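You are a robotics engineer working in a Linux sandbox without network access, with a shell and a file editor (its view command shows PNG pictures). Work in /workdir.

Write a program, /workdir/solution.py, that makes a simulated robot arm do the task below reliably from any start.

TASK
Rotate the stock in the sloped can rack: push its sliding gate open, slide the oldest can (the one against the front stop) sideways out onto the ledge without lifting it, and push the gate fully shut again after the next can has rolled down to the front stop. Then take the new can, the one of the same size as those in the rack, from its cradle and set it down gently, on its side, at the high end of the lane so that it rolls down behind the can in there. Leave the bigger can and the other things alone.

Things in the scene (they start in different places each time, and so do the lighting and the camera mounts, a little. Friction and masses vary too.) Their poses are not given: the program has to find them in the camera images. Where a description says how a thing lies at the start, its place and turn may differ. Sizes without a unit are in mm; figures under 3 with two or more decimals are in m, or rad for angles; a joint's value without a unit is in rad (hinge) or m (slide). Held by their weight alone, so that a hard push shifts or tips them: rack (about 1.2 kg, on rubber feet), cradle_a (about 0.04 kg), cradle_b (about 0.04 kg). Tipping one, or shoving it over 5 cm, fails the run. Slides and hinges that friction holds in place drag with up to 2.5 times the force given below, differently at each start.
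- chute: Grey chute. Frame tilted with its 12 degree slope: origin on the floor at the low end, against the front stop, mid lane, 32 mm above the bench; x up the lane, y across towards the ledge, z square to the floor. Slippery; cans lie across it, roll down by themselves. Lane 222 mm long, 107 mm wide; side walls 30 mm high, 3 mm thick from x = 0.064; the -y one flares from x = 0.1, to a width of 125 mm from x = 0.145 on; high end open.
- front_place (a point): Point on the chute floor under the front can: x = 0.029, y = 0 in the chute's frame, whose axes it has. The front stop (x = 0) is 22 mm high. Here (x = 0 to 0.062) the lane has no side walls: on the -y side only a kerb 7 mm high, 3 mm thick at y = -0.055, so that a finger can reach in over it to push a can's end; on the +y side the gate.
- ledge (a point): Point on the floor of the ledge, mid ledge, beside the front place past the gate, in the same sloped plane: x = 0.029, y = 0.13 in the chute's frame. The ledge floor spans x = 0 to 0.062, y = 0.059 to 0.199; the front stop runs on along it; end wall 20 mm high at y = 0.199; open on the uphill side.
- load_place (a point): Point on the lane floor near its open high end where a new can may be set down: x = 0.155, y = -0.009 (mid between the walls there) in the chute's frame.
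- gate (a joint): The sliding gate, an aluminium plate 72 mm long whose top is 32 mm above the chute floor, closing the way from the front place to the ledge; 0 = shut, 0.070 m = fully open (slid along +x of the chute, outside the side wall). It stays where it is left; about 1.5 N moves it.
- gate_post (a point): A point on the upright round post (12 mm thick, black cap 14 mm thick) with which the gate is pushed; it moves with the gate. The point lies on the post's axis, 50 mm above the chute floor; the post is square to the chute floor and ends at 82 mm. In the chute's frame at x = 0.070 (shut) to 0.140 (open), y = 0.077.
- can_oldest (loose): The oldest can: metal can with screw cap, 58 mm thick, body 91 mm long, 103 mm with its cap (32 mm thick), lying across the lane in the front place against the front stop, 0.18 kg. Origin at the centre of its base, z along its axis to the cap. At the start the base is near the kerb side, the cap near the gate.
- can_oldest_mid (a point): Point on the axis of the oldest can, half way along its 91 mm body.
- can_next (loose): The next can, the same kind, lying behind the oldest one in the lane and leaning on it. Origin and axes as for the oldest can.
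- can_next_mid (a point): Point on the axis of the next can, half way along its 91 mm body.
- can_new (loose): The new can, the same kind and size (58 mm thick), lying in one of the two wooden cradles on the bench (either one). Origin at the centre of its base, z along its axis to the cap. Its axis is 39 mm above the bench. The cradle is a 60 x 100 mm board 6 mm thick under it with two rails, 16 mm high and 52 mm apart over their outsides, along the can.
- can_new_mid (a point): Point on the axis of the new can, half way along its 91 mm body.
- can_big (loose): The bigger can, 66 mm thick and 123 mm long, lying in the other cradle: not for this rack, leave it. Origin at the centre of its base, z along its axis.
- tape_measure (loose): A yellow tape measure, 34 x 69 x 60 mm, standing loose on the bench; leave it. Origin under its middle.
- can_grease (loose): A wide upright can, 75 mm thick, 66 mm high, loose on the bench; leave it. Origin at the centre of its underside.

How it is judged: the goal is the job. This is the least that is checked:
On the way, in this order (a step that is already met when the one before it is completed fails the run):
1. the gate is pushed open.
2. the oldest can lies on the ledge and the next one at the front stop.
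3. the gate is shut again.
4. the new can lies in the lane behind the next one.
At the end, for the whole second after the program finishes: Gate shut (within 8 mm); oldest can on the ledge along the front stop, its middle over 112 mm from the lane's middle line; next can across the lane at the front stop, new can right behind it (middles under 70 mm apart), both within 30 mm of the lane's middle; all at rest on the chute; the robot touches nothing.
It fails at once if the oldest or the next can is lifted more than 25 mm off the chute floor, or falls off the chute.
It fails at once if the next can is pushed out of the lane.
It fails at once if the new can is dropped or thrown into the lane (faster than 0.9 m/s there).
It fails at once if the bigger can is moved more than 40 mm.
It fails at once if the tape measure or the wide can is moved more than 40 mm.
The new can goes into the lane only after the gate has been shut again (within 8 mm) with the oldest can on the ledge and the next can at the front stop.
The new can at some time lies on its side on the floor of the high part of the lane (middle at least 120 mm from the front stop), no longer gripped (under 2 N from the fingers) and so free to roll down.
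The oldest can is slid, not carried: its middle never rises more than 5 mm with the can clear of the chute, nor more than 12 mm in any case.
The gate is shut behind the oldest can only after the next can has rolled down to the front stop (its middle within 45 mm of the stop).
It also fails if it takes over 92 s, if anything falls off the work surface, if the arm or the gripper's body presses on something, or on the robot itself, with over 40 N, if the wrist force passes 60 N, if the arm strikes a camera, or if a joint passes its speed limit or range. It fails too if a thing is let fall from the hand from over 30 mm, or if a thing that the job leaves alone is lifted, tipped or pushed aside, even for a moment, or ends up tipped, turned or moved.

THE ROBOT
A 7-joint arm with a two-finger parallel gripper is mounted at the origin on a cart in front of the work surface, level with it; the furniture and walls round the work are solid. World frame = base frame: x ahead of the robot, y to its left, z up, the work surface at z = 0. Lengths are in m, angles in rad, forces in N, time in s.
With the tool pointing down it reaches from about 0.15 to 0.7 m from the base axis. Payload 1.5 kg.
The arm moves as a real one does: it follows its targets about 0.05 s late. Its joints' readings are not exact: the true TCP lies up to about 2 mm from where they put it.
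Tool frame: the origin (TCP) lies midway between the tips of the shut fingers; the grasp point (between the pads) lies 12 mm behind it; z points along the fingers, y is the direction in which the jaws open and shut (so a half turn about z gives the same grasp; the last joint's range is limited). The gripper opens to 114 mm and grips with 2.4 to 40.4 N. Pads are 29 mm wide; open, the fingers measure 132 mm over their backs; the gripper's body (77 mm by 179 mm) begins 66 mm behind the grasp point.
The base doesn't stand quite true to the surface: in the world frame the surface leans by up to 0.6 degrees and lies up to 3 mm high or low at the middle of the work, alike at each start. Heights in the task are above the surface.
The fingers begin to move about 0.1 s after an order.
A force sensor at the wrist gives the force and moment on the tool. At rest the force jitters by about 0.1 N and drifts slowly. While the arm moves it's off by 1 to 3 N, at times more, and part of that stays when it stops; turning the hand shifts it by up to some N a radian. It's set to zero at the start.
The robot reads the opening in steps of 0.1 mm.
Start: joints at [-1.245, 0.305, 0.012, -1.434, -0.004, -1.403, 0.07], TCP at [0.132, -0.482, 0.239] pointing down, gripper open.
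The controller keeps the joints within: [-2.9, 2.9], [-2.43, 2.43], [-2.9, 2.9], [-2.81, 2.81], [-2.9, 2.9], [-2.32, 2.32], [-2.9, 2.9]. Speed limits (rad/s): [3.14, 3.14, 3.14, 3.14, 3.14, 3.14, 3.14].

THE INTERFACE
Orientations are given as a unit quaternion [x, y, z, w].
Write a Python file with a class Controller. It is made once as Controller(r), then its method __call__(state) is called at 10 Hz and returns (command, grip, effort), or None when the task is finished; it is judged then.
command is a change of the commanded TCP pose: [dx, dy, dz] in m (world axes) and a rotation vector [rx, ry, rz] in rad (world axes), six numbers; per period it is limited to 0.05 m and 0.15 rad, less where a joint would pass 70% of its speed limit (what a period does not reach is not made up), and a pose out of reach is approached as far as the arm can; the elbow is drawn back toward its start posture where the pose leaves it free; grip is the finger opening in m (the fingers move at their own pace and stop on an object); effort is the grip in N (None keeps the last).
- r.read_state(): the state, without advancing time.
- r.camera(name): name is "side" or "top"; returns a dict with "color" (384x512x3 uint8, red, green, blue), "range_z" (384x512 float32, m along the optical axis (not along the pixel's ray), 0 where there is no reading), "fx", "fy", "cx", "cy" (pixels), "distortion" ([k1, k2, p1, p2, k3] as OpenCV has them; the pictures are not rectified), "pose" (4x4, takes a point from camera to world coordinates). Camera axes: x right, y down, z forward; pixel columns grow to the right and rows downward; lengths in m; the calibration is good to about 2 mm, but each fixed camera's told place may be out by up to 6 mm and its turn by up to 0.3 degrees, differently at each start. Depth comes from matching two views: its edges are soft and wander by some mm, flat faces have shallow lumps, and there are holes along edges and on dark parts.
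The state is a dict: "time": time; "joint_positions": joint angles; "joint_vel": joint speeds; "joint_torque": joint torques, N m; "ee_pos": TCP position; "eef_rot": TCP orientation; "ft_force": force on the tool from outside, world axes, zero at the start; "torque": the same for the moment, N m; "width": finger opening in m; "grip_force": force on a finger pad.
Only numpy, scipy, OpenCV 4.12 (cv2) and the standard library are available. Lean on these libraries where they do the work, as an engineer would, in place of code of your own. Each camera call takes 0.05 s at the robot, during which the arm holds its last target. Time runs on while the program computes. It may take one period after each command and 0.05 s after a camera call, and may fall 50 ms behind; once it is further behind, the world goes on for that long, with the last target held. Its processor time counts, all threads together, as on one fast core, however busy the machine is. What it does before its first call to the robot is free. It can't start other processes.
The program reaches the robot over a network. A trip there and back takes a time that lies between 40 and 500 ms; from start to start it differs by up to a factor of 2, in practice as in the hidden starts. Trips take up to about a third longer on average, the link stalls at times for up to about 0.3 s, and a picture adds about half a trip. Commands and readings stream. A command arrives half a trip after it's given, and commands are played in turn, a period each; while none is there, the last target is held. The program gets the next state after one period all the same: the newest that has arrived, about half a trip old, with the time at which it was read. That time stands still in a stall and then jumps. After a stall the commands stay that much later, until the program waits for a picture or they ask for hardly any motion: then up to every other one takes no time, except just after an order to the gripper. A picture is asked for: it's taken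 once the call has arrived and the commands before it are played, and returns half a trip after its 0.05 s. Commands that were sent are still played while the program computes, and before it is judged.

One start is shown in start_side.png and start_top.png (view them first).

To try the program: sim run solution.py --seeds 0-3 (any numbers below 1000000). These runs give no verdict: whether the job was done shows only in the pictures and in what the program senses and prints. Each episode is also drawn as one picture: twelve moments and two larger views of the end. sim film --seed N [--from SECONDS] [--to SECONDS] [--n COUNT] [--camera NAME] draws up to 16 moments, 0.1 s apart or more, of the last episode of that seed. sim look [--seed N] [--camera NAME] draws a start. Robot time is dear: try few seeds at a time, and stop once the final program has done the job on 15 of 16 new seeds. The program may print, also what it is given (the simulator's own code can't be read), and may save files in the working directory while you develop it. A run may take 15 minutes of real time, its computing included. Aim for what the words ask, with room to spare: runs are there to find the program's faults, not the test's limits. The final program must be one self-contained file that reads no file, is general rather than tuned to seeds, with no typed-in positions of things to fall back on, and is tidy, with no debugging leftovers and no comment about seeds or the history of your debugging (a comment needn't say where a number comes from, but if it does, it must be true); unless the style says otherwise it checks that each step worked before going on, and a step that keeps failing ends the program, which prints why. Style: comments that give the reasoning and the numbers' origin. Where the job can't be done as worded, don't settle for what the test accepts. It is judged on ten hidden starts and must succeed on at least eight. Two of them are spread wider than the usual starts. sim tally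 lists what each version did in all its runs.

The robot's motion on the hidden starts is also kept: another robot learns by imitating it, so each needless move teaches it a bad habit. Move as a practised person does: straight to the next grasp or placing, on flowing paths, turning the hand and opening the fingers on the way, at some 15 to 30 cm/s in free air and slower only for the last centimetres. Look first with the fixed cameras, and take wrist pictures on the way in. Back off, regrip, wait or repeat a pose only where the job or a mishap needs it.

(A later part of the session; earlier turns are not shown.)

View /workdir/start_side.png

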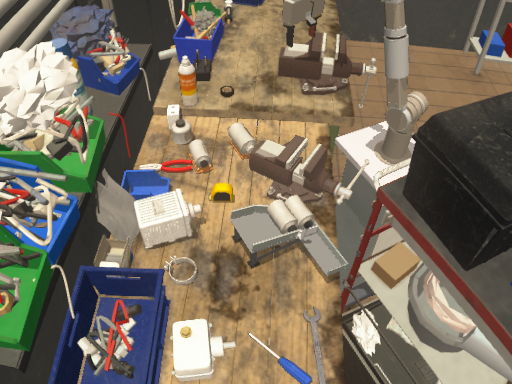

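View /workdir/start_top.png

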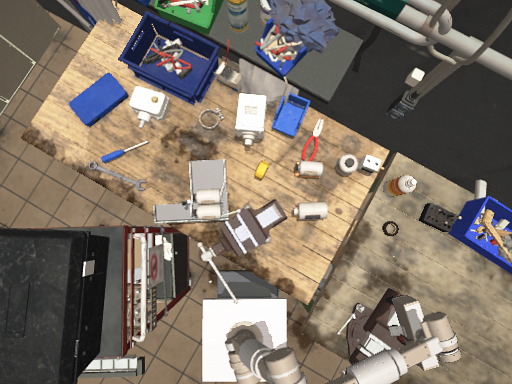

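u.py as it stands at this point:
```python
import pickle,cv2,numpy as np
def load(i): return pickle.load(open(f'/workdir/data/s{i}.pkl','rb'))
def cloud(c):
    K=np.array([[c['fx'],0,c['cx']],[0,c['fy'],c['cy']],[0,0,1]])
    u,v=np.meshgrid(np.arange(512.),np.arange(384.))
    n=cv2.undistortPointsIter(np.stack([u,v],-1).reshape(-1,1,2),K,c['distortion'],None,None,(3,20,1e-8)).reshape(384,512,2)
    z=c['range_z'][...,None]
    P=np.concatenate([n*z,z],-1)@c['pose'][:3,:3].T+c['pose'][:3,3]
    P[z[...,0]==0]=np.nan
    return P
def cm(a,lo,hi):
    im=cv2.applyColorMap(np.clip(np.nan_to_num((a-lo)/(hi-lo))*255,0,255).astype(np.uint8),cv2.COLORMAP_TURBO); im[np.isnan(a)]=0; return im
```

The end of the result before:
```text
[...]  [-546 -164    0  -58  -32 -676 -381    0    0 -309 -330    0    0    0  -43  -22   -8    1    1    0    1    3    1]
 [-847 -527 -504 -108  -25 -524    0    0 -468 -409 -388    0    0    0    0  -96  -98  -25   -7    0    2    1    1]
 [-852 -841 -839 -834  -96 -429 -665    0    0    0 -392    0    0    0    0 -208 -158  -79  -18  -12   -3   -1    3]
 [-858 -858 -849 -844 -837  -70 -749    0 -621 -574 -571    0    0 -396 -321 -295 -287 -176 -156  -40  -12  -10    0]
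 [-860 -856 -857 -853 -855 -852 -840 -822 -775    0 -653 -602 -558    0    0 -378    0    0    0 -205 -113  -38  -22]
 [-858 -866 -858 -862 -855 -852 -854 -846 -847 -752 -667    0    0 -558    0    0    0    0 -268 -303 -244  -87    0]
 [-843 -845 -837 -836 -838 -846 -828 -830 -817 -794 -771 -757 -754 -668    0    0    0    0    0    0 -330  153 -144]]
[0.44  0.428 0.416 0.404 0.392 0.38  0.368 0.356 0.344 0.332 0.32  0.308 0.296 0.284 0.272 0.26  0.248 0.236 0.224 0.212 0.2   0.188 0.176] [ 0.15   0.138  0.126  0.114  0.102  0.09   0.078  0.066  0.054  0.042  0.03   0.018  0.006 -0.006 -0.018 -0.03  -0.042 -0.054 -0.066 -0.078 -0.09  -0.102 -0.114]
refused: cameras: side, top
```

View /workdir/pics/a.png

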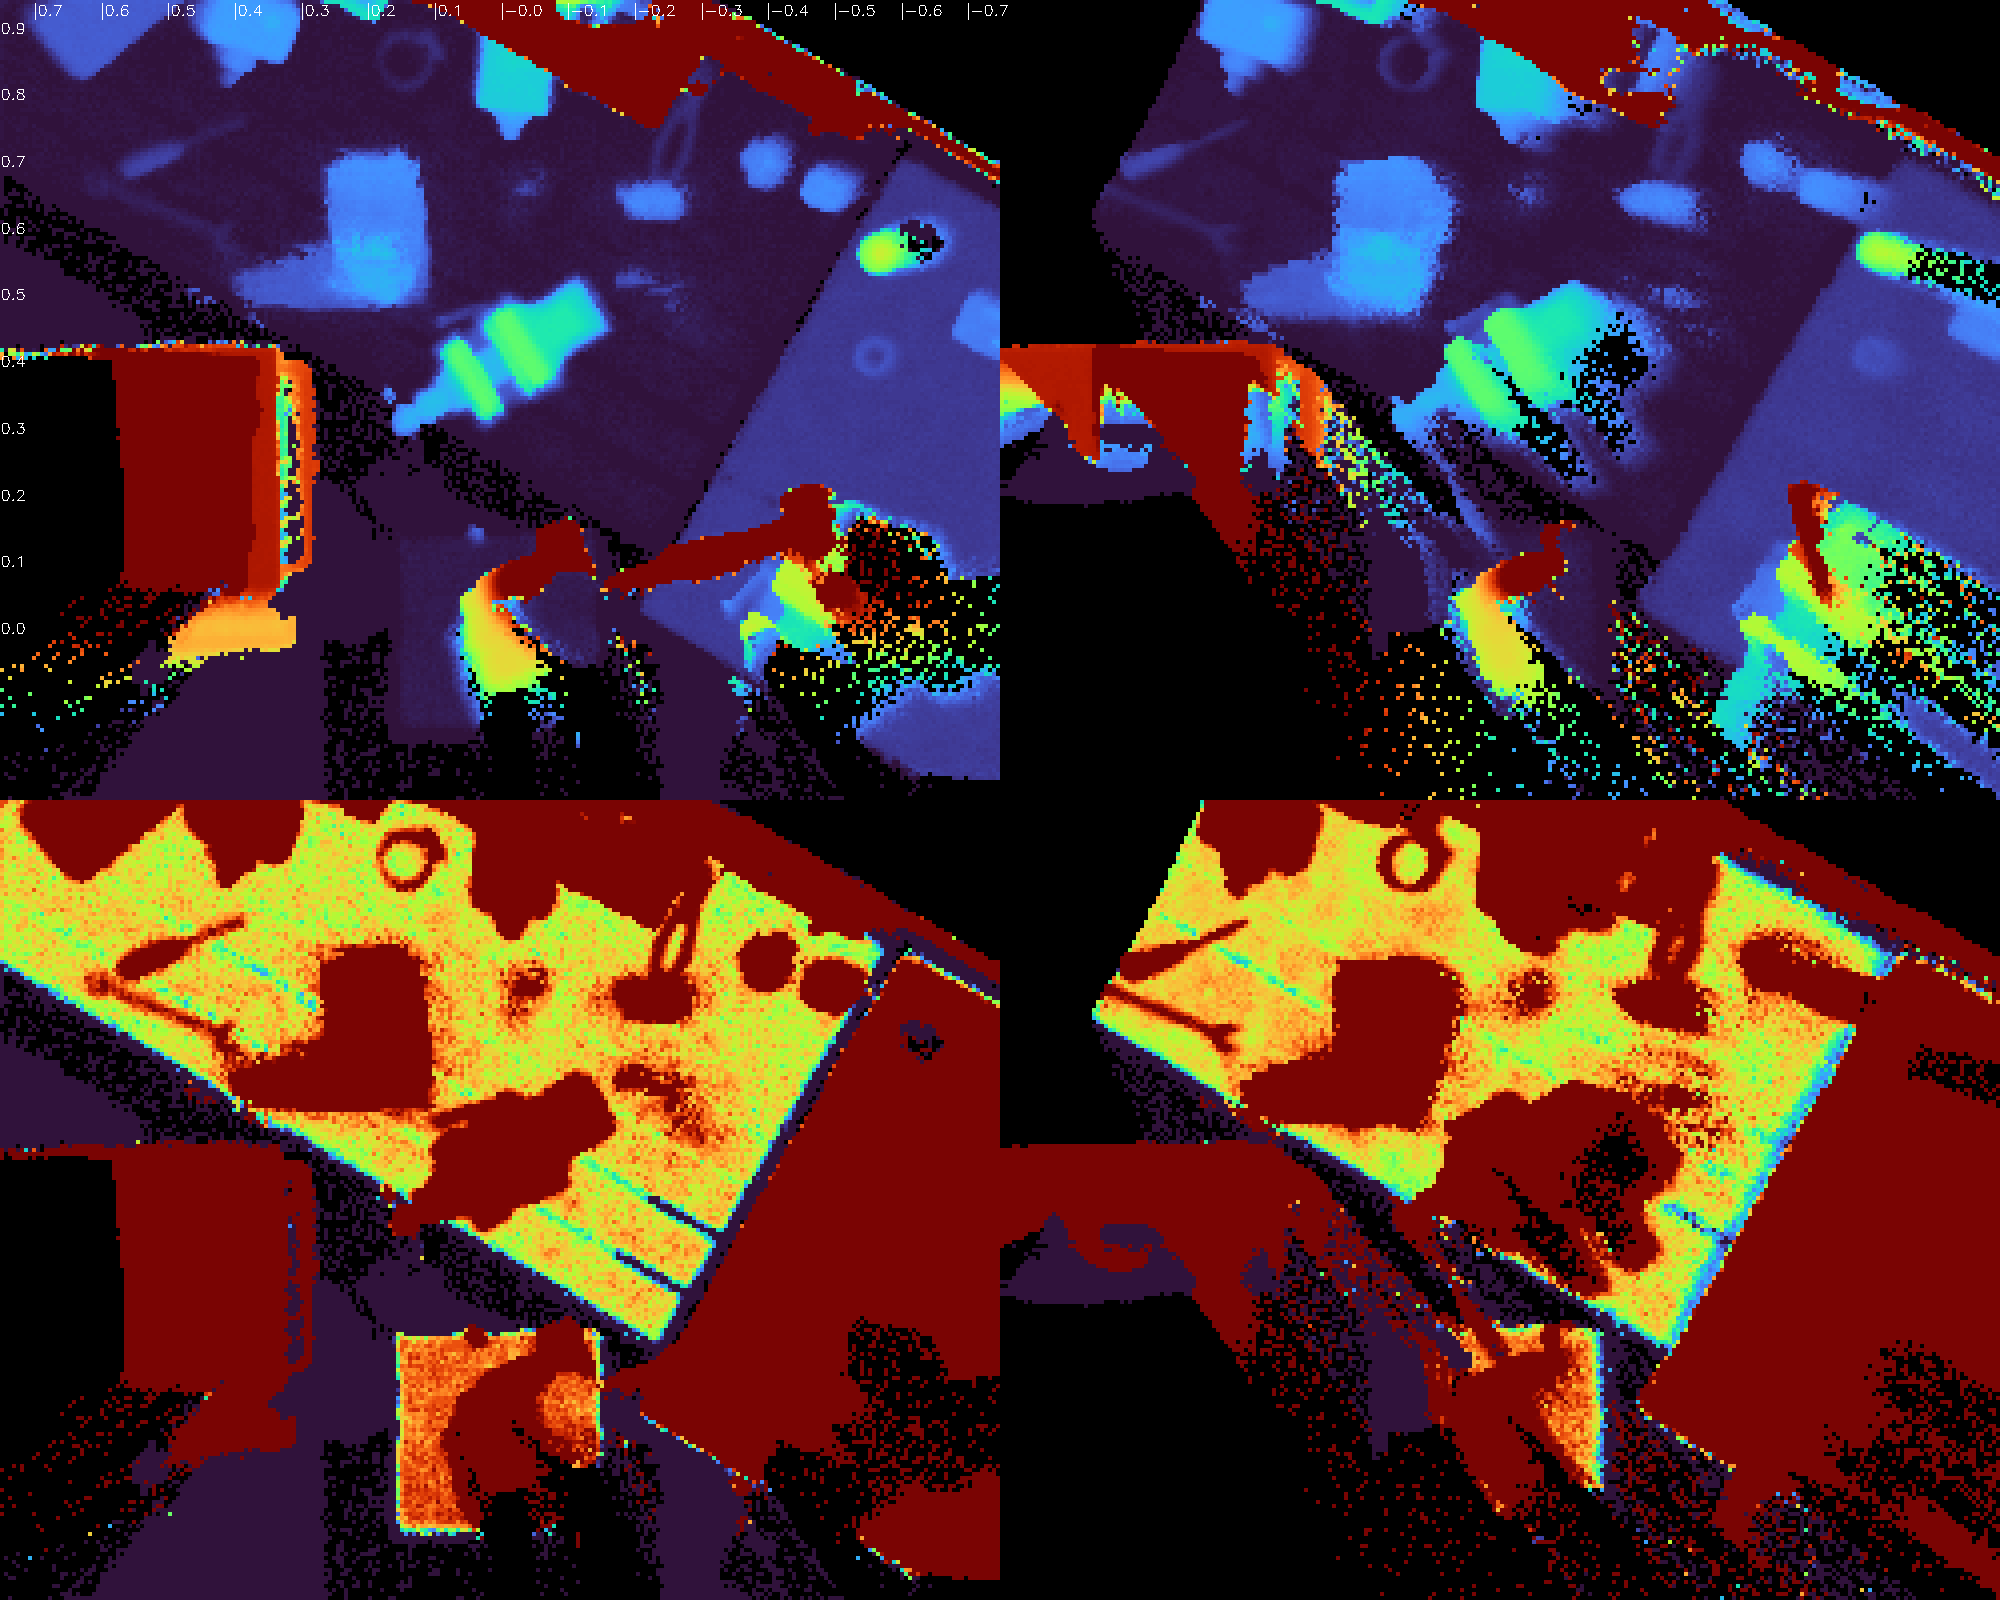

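```bash
cd /workdir; cat > perc.py <<'E'
import cv2
import numpy as np
from scipy.spatial.transform import Rotation, Slerp

cv2.setNumThreads(1)

# ---------------------------------------------------------------- the things
# Sizes are those of the task description, in m, in the chute's frame.
SLOPE = np.radians(12)
CHUTE_Z = 0.032
CAN_R, CAN_BODY, CAN_LEN, CAP_R = 0.029, 0.091, 0.103, 0.016
CAN_AXIS_Z = 0.039
POST_X, POST_Y, POST_R, GATE_TRAVEL = 0.070, 0.077, 0.007, 0.070


def frame(x, y, z, yaw, pitch=0.0):
    T = np.eye(4)
    T[:3, :3] = Rotation.from_euler("ZY", [yaw, -pitch]).as_matrix()
    T[:3, 3] = x, y, z
    return T


def apply(T, p):
    return np.asarray(p) @ T[:3, :3].T + T[:3, 3]


def box(x0, x1, y0, y1, z0, z1):
    return "box", np.array([x0, y0, z0], "f"), np.array([x1, y1, z1], "f")


def roll(x, y0, y1, z, r):
    """A cylinder along y, kept as the box round it."""
    return ("roll",) + box(x - r, x + r, y0, y1, z - r, z + r)[1:]


def can_shape(x, y, z):
    """A can along y, cap towards +y, the middle of its whole length at y."""
    base = y - CAN_LEN / 2
    return [roll(x, base, base + CAN_BODY, z, CAN_R), roll(x, base, base + CAN_LEN, z, CAP_R)]


def gate_shape(s):
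    return [box(s - 0.004, s + 0.068, 0.057, 0.060, 0, 0.032),
            box(POST_X + s - 0.006, POST_X + s + 0.006, POST_Y - 0.006, POST_Y + 0.006, 0.02, 0.082)]


CHUTE = [
    box(-0.003, 0.222, -0.0745, 0.0565, -0.004, 0),   # lane floor
    box(-0.003, 0.062, 0.0565, 0.202, -0.004, 0),     # ledge floor
    box(-0.003, 0, -0.0745, 0.202, 0, 0.022),         # front stop
    box(0, 0.062, 0.199, 0.202, 0, 0.020),            # end wall
    box(0.064, 0.222, 0.0535, 0.0565, 0, 0.030),      # +y wall
    box(0.064, 0.107, -0.0565, -0.0535, 0, 0.030),    # -y wall, its flare in two steps
    box(0.107, 0.122, -0.0625, -0.0595, 0, 0.030),
    box(0.122, 0.138, -0.0685, -0.0655, 0, 0.030),
    box(0.138, 0.222, -0.0745, -0.0715, 0, 0.030),
]
STOCKED_CHUTE = CHUTE + gate_shape(0) + can_shape(CAN_R, 0, CAN_R) + can_shape(3 * CAN_R, 0, CAN_R)
CRADLE = [box(-0.030, 0.030, -0.050, 0.050, 0, 0.006), box(-0.026, 0.026, -0.050, 0.050, 0, 0.016)]
NEW_CAN = CRADLE + can_shape(0, 0, CAN_AXIS_Z)
BIG_CAN = CRADLE + [roll(0, -0.0615, 0.0495, 0.043, 0.033), roll(0, -0.0615, 0.0615, 0.043, 0.018)]


def cast(shape, T, origin, rays):
    """Length, in units of each ray, to the first hit on the shape at pose T; inf for a miss."""
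    o = ((origin - T[:3, 3]) @ T[:3, :3]).astype("f")
    d = np.ascontiguousarray((rays.reshape(-1, 3) @ T[:3, :3]).T, "f") + np.float32(1e-9)
    inv = 1 / d
    best = np.full(d.shape[1], np.inf, "f")
    for kind, lo, hi in shape:
        a, b = (lo - o)[:, None] * inv, (hi - o)[:, None] * inv
        near, far = np.minimum(a, b).max(0), np.maximum(a, b).min(0)
        i = np.flatnonzero(near < far)
        near, far = near[i], far[i]
        if kind == "roll":
            (cx, _, cz), dx, dz = (lo + hi) / 2 - o, d[0, i], d[2, i]
            dd = dx * dx + dz * dz
            mid = (cx * dx + cz * dz) / dd
            half2 = (((hi[0] - lo[0]) / 2) ** 2 - (cx * dz - cz * dx) ** 2 / dd) / dd
            half = np.sqrt(np.maximum(half2, 0))
            near, far = np.maximum(near, mid - half), np.minimum(far, mid + half)
        best[i] = np.minimum(best[i], np.where(near < far, near, np.inf))
    return best.reshape(rays.shape[:-1])


class View:
    BLUR = 1.0
    def __init__(self, shot, like=None):
        self.K = np.array([[shot["fx"], 0, shot["cx"]], [0, shot["fy"], shot["cy"]], [0, 0, 1]])
        self.dist = np.asarray(shot["distortion"], float)
        self.depth = np.where(shot["range_z"] > 0, shot["range_z"], np.nan)
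        self.color = shot["color"]
        if like:
            self.R, self.origin, self.rays = like.R, like.origin, like.rays
        else:
            h, w = self.depth.shape
            # Lens distortion is smooth: undo it on a coarse grid and interpolate.
            u, v = np.meshgrid(np.arange(-4, w + 4, 4) + 1.5, np.arange(-4, h + 4, 4) + 1.5)
            n = cv2.undistortPoints(np.dstack([u, v]).reshape(-1, 1, 2), self.K, self.dist)
            n = cv2.resize(n.reshape(*u.shape, 2).astype("f"), None, fx=4, fy=4)[4:-4, 4:-4]
            own = np.dstack([n, np.ones((h, w), "f")])
            self.R, self.origin = shot["pose"][:3, :3].copy(), shot["pose"][:3, 3].copy()
            self.level(own)
            self.rays = own @ self.R.T.astype("f")
        self.points = self.rays * self.depth[..., None] + self.origin.astype("f")

    def level(self, own):
        p = (own[::2, ::2] * self.depth[::2, ::2, None]).reshape(-1, 3) @ self.R.T + self.origin
        reach = np.hypot(p[:, 0], p[:, 1])
        p = p[(abs(p[:, 2]) < 0.02) & (p[:, 0] > 0.2) & (reach < 1.0)]
        A = np.c_[p[:, :2], np.ones(len(p))]
        plane = np.array([0, 0, np.median(p[:, 2])])
        for tol in (0.010, 0.007, 0.005, 0.005, 0.005):
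            on = abs(p[:, 2] - A @ plane) < tol
            plane = np.linalg.lstsq(A[on], p[on, 2], rcond=None)[0]
        turn = Rotation.from_rotvec([-plane[1], plane[0], 0]).as_matrix()
        self.R = turn @ self.R
        self.origin[2] -= plane @ [*self.origin[:2], 1]

    def project(self, p):
        own = (np.reshape(p, (-1, 3)) - self.origin) @ self.R
        return cv2.projectPoints(own, np.zeros(3), np.zeros(3), self.K, self.dist)[0][:, 0]

    def window(self, shape, T, pad=7):
        lo, hi = np.min([s[1] for s in shape], 0), np.max([s[2] for s in shape], 0)
        uv = self.project(apply(T, np.stack(np.meshgrid(*zip(lo, hi)), -1).reshape(-1, 3)))
        u0, v0 = np.maximum(uv.min(0).astype(int) - pad, 0)
        u1, v1 = uv.max(0).astype(int) + pad
        return np.s_[v0:v1, u0:u1]

    def render(self, shape, T, win):
        rays = cv2.resize(self.rays[win], None, fx=2, fy=2)
        z = np.maximum(self.origin[2] + cast(shape, T, self.origin, rays) * rays[..., 2], 0)
        z = cv2.resize(z.astype("f"), None, fx=0.5, fy=0.5, interpolation=cv2.INTER_AREA)
        return cv2.GaussianBlur(z, (0, 0), self.BLUR)

    def fit(self, shape, T, steps=6):
        win = self.window(shape, T)
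        seen, rays = self.points[win][..., 2], self.rays[win]
        for k in range(steps):
            z = self.render(shape, T, win)
            use = (cv2.dilate(z, np.ones((3, 3))) > 0.004) & np.isfinite(seen)
            # Slopes of the blurred surface over the bench, from its image gradients.
            p = self.origin + rays * ((z - self.origin[2]) / rays[..., 2])[..., None]
            flat = rays[..., :2] / rays[..., 2:] * (z[use].mean() - self.origin[2])
            dv, du = (g[use] for g in np.gradient(np.dstack([flat, z]), axis=(0, 1)))
            slope = np.linalg.solve(np.stack([du[:, :2], dv[:, :2]], 1), np.stack([du[:, 2:], dv[:, 2:]], 1))[..., 0]
            arm = p[use][:, :2] - T[:2, 3]
            J = -np.c_[slope, slope[:, 1] * arm[:, 0] - slope[:, 0] * arm[:, 1]]
            err = (seen - z)[use]
            sigma = np.hypot(0.003, 0.0015 * np.hypot(*slope.T))
            w = 1 / sigma ** 2 / (1 + (err / (3 * sigma)) ** 2)
            dx, dy, dyaw = np.linalg.solve(J.T @ (J * w[:, None]), J.T @ (w * err))
            T = T.copy()
            T[:3, :3] = frame(0, 0, 0, dyaw)[:3, :3] @ T[:3, :3]
            T[:2, 3] += dx, dy
            if k and np.hypot(dx, dy) < 0.0003 and abs(dyaw) < 0.003:
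                break
        self.dbg=(win,z,seen,k)
        return T, np.mean(np.minimum(abs(err), 0.02))


CELL = 0.006
MAP_LO, MAP_SIZE = np.array([0.1, -0.65]), (132, 216)

def height_map(view):
    p = view.points.reshape(-1, 3)
    p = p[p[:, 2] < 0.3]
    ij = np.rint((p[:, :2] - MAP_LO) / CELL).astype(int)
    ok = ((ij >= 0) & (ij < MAP_SIZE)).all(1)
    k, n = np.ravel_multi_index(ij[ok].T, MAP_SIZE), np.prod(MAP_SIZE)
    count = np.bincount(k, minlength=n)
    h = np.bincount(k, np.clip(p[ok, 2], 0, 0.12), n) / np.maximum(count, 1)
    h, empty = h.reshape(MAP_SIZE).astype("f"), count.reshape(MAP_SIZE) == 0
    return np.where(empty, cv2.medianBlur(h, 3), h)


def templates(shape, z, pitch, radius, step, centre=(0, 0, 0)):
    n = int(radius / CELL)
    g = np.arange(-n, n + 1) * CELL
    far = 10.0
    rays = np.dstack([*np.meshgrid(g, g, indexing="ij"), np.full((len(g),) * 2, -far)]) / far
    out = []
    for yaw in np.radians(np.arange(-180, 180, step)):
        T = frame(0, 0, z, yaw, pitch)
        T[:2, 3] -= apply(T, centre)[:2]
        h = np.maximum(far - cast(shape, T, np.array([0, 0, far]), rays), 0).astype("f")
        mask = cv2.dilate((h > 0).astype("f"), np.ones((5, 5)))
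        out.append((T, cv2.GaussianBlur(h, (0, 0), 0.7), mask))
    return out


class Finder:
    def __init__(self, *args):
        self.poses, self.spectra = [], []
        for T, h, mask in templates(*args):
            def spectrum(a):
                b = np.zeros(MAP_SIZE, "f")
                b[:len(a), :len(a)] = a / mask.sum()
                return cv2.dft(np.roll(b, (-(len(a) // 2),) * 2, (0, 1)))
            self.poses.append(T)
            self.spectra.append((spectrum(mask), spectrum(-2 * h * mask), (h * h * mask).sum() / mask.sum()))

    def search(self, heights):
        H2, H = cv2.dft(heights ** 2), cv2.dft(heights)
        cost = np.array([cv2.idft(cv2.mulSpectrums(H2, m, 0, conjB=True) + cv2.mulSpectrums(H, t, 0, conjB=True),
                                  flags=cv2.DFT_SCALE | cv2.DFT_REAL_OUTPUT) + c for m, t, c in self.spectra])
        self.cost = cost
        return np.sqrt(np.maximum(cost.min(0), 0))

    def pose(self, misfit):
        i, j = np.unravel_index(misfit.argmin(), MAP_SIZE)
        T = self.poses[self.cost[:, i, j].argmin()].copy()
        T[:2, 3] += MAP_LO + CELL * np.array([i, j])
        return T
E
cat > t.py <<'E'
from u import *
from perc import *
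import time
fc=Finder(STOCKED_CHUTE,CHUTE_Z,SLOPE,0.2,6,(0.09,0.05,0));fn=Finder(NEW_CAN,0,0,.08,10);fb=Finder(BIG_CAN,0,0,.09,10)
def xyy(T): return np.array([T[0,3]*1e3,T[1,3]*1e3,np.degrees(np.arctan2(T[1,0],T[0,0]))])
np.set_printoptions(precision=1,suppress=True,linewidth=200)
def draw(v,shape,T,S=6):
    win=v.window(shape,T); im=cv2.resize(v.color[win][:,:,::-1],None,fx=S,fy=S,interpolation=cv2.INTER_CUBIC)
    rays=cv2.resize(v.rays[win],None,fx=S,fy=S); t=cast(shape,T,v.origin,rays); t[~np.isfinite(t)]=3
    e=(cv2.dilate(t,np.ones((2,2)))-t)>.006; im[e]=(0,0,255); return im
def pad(i,h,w): o=np.zeros((h,w,3),np.uint8);i=i[:h,:w];o[:i.shape[0],:i.shape[1]]=i;return o
if __name__=='__main__':
  ims=[];ims2=[];D=[]
  for i in range(16):
    d=load(i);t0=time.process_time()
    top,side=View(d['top']),View(d['side']);t1=time.process_time()
    h=height_map(top);mc=fc.search(h);Tc=fc.pose(mc);mn=fn.search(h);mb=fb.search(h)
    mn2=np.where(mn<cv2.erode(mb,np.ones((5,5))),mn,1);Tn=fn.pose(mn2);t2=time.process_time()
    A,ea=top.fit(STOCKED_CHUTE,Tc);da=top.dbg;B,eb=side.fit(STOCKED_CHUTE,A);db=side.dbg
    N,en=top.fit(NEW_CAN,Tn);M,em=side.fit(NEW_CAN,N);t3=time.process_time()
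    print(i,np.array([mc.min(),mn2.min(),mb.min()])*1e3,xyy(A),xyy(B)-xyy(A),xyy(N),xyy(M)-xyy(N),np.array([ea,eb,en,em])*1e3,np.round(np.diff([t0,t1,t2,t3])*1e3),da[3],db[3])
    D.append(np.r_[xyy(B)-xyy(A),xyy(M)-xyy(N)])
    if i<3: ims.append(np.hstack([pad(x,560,500) for x in[draw(top,STOCKED_CHUTE,A,5),cv2.resize(cm(da[2]-da[1],-.02,.02),None,fx=5,fy=5,interpolation=0),draw(side,STOCKED_CHUTE,B,4),cv2.resize(cm(db[2]-db[1],-.02,.02),None,fx=4,fy=4,interpolation=0)]]))
    ims2.append(np.hstack([pad(draw(top,NEW_CAN,N),250,270),pad(draw(side,NEW_CAN,M,5),250,230)]))
  print(np.mean(D,0),np.std(D,0),np.std(np.array(D)[:,:2]-np.array(D)[:,3:5],0))
  cv2.imwrite('pics/a.png',np.vstack(ims));cv2.imwrite('pics/b.png',np.vstack([np.hstack(ims2[k*4:k*4+4]) for k in range(4)]))
E
OMP_NUM_THREADS=1 OPENBLAS_NUM_THREADS=1 python3 t.py
```

View /workdir/pics/a.png

View /workdir/pics/b.png

```text
0 [14.7  8.1  9.9] [516.8 112.4  -3.5] [-6.3 -1.1  0.2] [ 662.1 -222.1  -15.9] [-6.5 -9.5 -0.8] [5.5 4.7 4.5 5.4] [25. 27. 49.] 3 4
1 [12.2  8.5  9.9] [512.9 253.4   5. ] [ 2.2 -3.   0. ] [ 442.6 -313.6    2.7] [ 2.8 -8.5 -3.7] [4.9 4.7 5.  5.4] [20. 26. 54.] 3 4
2 [14.1  8.5  8.7] [470.  171.1   3.4] [-1.1  0.6 -0.1] [ 463.8 -296.4  -18.4] [-0.6  1.4  3.3] [5.1 4.3 5.1 5.3] [18. 26. 39.] 3 2
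3 [11.9  8.  10.8] [476.1 189.7   0.6] [-3.   3.2 -0.3] [ 554.2 -309.4   -3.7] [-5.7  3.6  1.1] [5.2 4.8 4.7 3.2] [16. 25. 41.] 3 3
4 [14.1  7.  10.2] [498.6 151.4  -0.2] [ 3.9 -7.9  0. ] [ 555.1 -192.6    7.2] [ 10.2 -11.1  -2. ] [5.6 4.7 3.7 4. ] [16. 24. 46.] 3 4
5 [12.6  9.2 12.2] [517.9 219.6  -5.6] [-3.3 -3.3 -0.3] [ 509.6 -297.6   15.4] [ 1.6 -4.9 -3.8] [4.9 5.1 5.7 5.5] [17. 25. 43.] 2 3
6 [14.8 10.5 10. ] [493.8 216.9  -3.3] [-0.4  1.4  0.1] [ 650.  -274.    11.3] [-3.   3.6 -4.2] [5.  4.3 5.1 4. ] [18. 28. 46.] 4 2
7 [13.4  7.8  9.4] [494.9 194.7   0.6] [ 1.6 -2.5 -0. ] [ 405.8 -291.2  -24. ] [-0.8 -4.   5.9] [5.6 4.7 3.8 5.3] [17. 27. 51.] 4 3
8 [13.5  8.8 11.3] [444.8 165.3  -6. ] [-1.7 -4.1  0.7] [ 652.6 -226.8   -5.1] [-3.3 -6.7 -2.6] [5.2 4.9 4.2 4. ] [17. 25. 42.] 2 3
9 [13.   8.9 10.4] [505.4 220.6  -1.1] [-3.2 -5.8 -0.4] [ 654.7 -263.4   10.6] [ -0.2 -11.2   0.6] [5.2 4.6 5.3 4.9] [16. 24. 51.] 2 4
10 [13.2  8.7 10.3] [494.2 141.6   5.6] [-1.2  5.   0.1] [ 431.3 -303.1   -2.5] [-0.4  1.4 -5.6] [5.4 5.1 5.5 4.3] [17. 26. 55.] 3 4
11 [13.2  8.8 10.6] [528.4 109.2   1.8] [10.3 -3.6 -0.6] [ 695.7 -136.9  -26.2] [11.8 -8.3  0.4] [4.9 4.8 4.7 4.9] [17. 26. 62.] 4 5
12 [12.4  8.6  9.1] [447.4 183.2  -5.8] [ 2.2 -2.3  0.5] [ 645.8 -199.3   -2.4] [ 8.9 -4.6  0.5] [5.5 4.8 4.3 3.7] [17. 30. 45.] 3 3
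13 [13.9  7.5  7.9] [506.3 238.   -2.7] [ 3.3 -5.1  0.8] [ 651.  -247.3  -18.6] [ 1.6 -2.6  5. ] [5.  4.5 5.  3.7] [17. 25. 57.] 3 4
14 [13.4  7.6 13.4] [491.7 179.7   4.2] [  6.1 -12.9  -0.3] [ 537.9 -198.8    0.9] [  7.3 -15.3  -2.9] [5.2 5.  5.7 4.8] [16. 25. 57.] 3 5
15 [14.2 10.  12.2] [514.5 198.9   3.4] [-6.1  2.2 -0.2] [ 612.1 -227.9   -1.7] [-8.7  0.4 -3. ] [5.5 5.2 6.1 3.6] [16. 25. 55.] 4 4
[ 0.2 -2.4  0.   0.9 -4.8 -0.7] [4.3 4.3 0.4 5.9 5.5 3.3] [3.  2.8]
```

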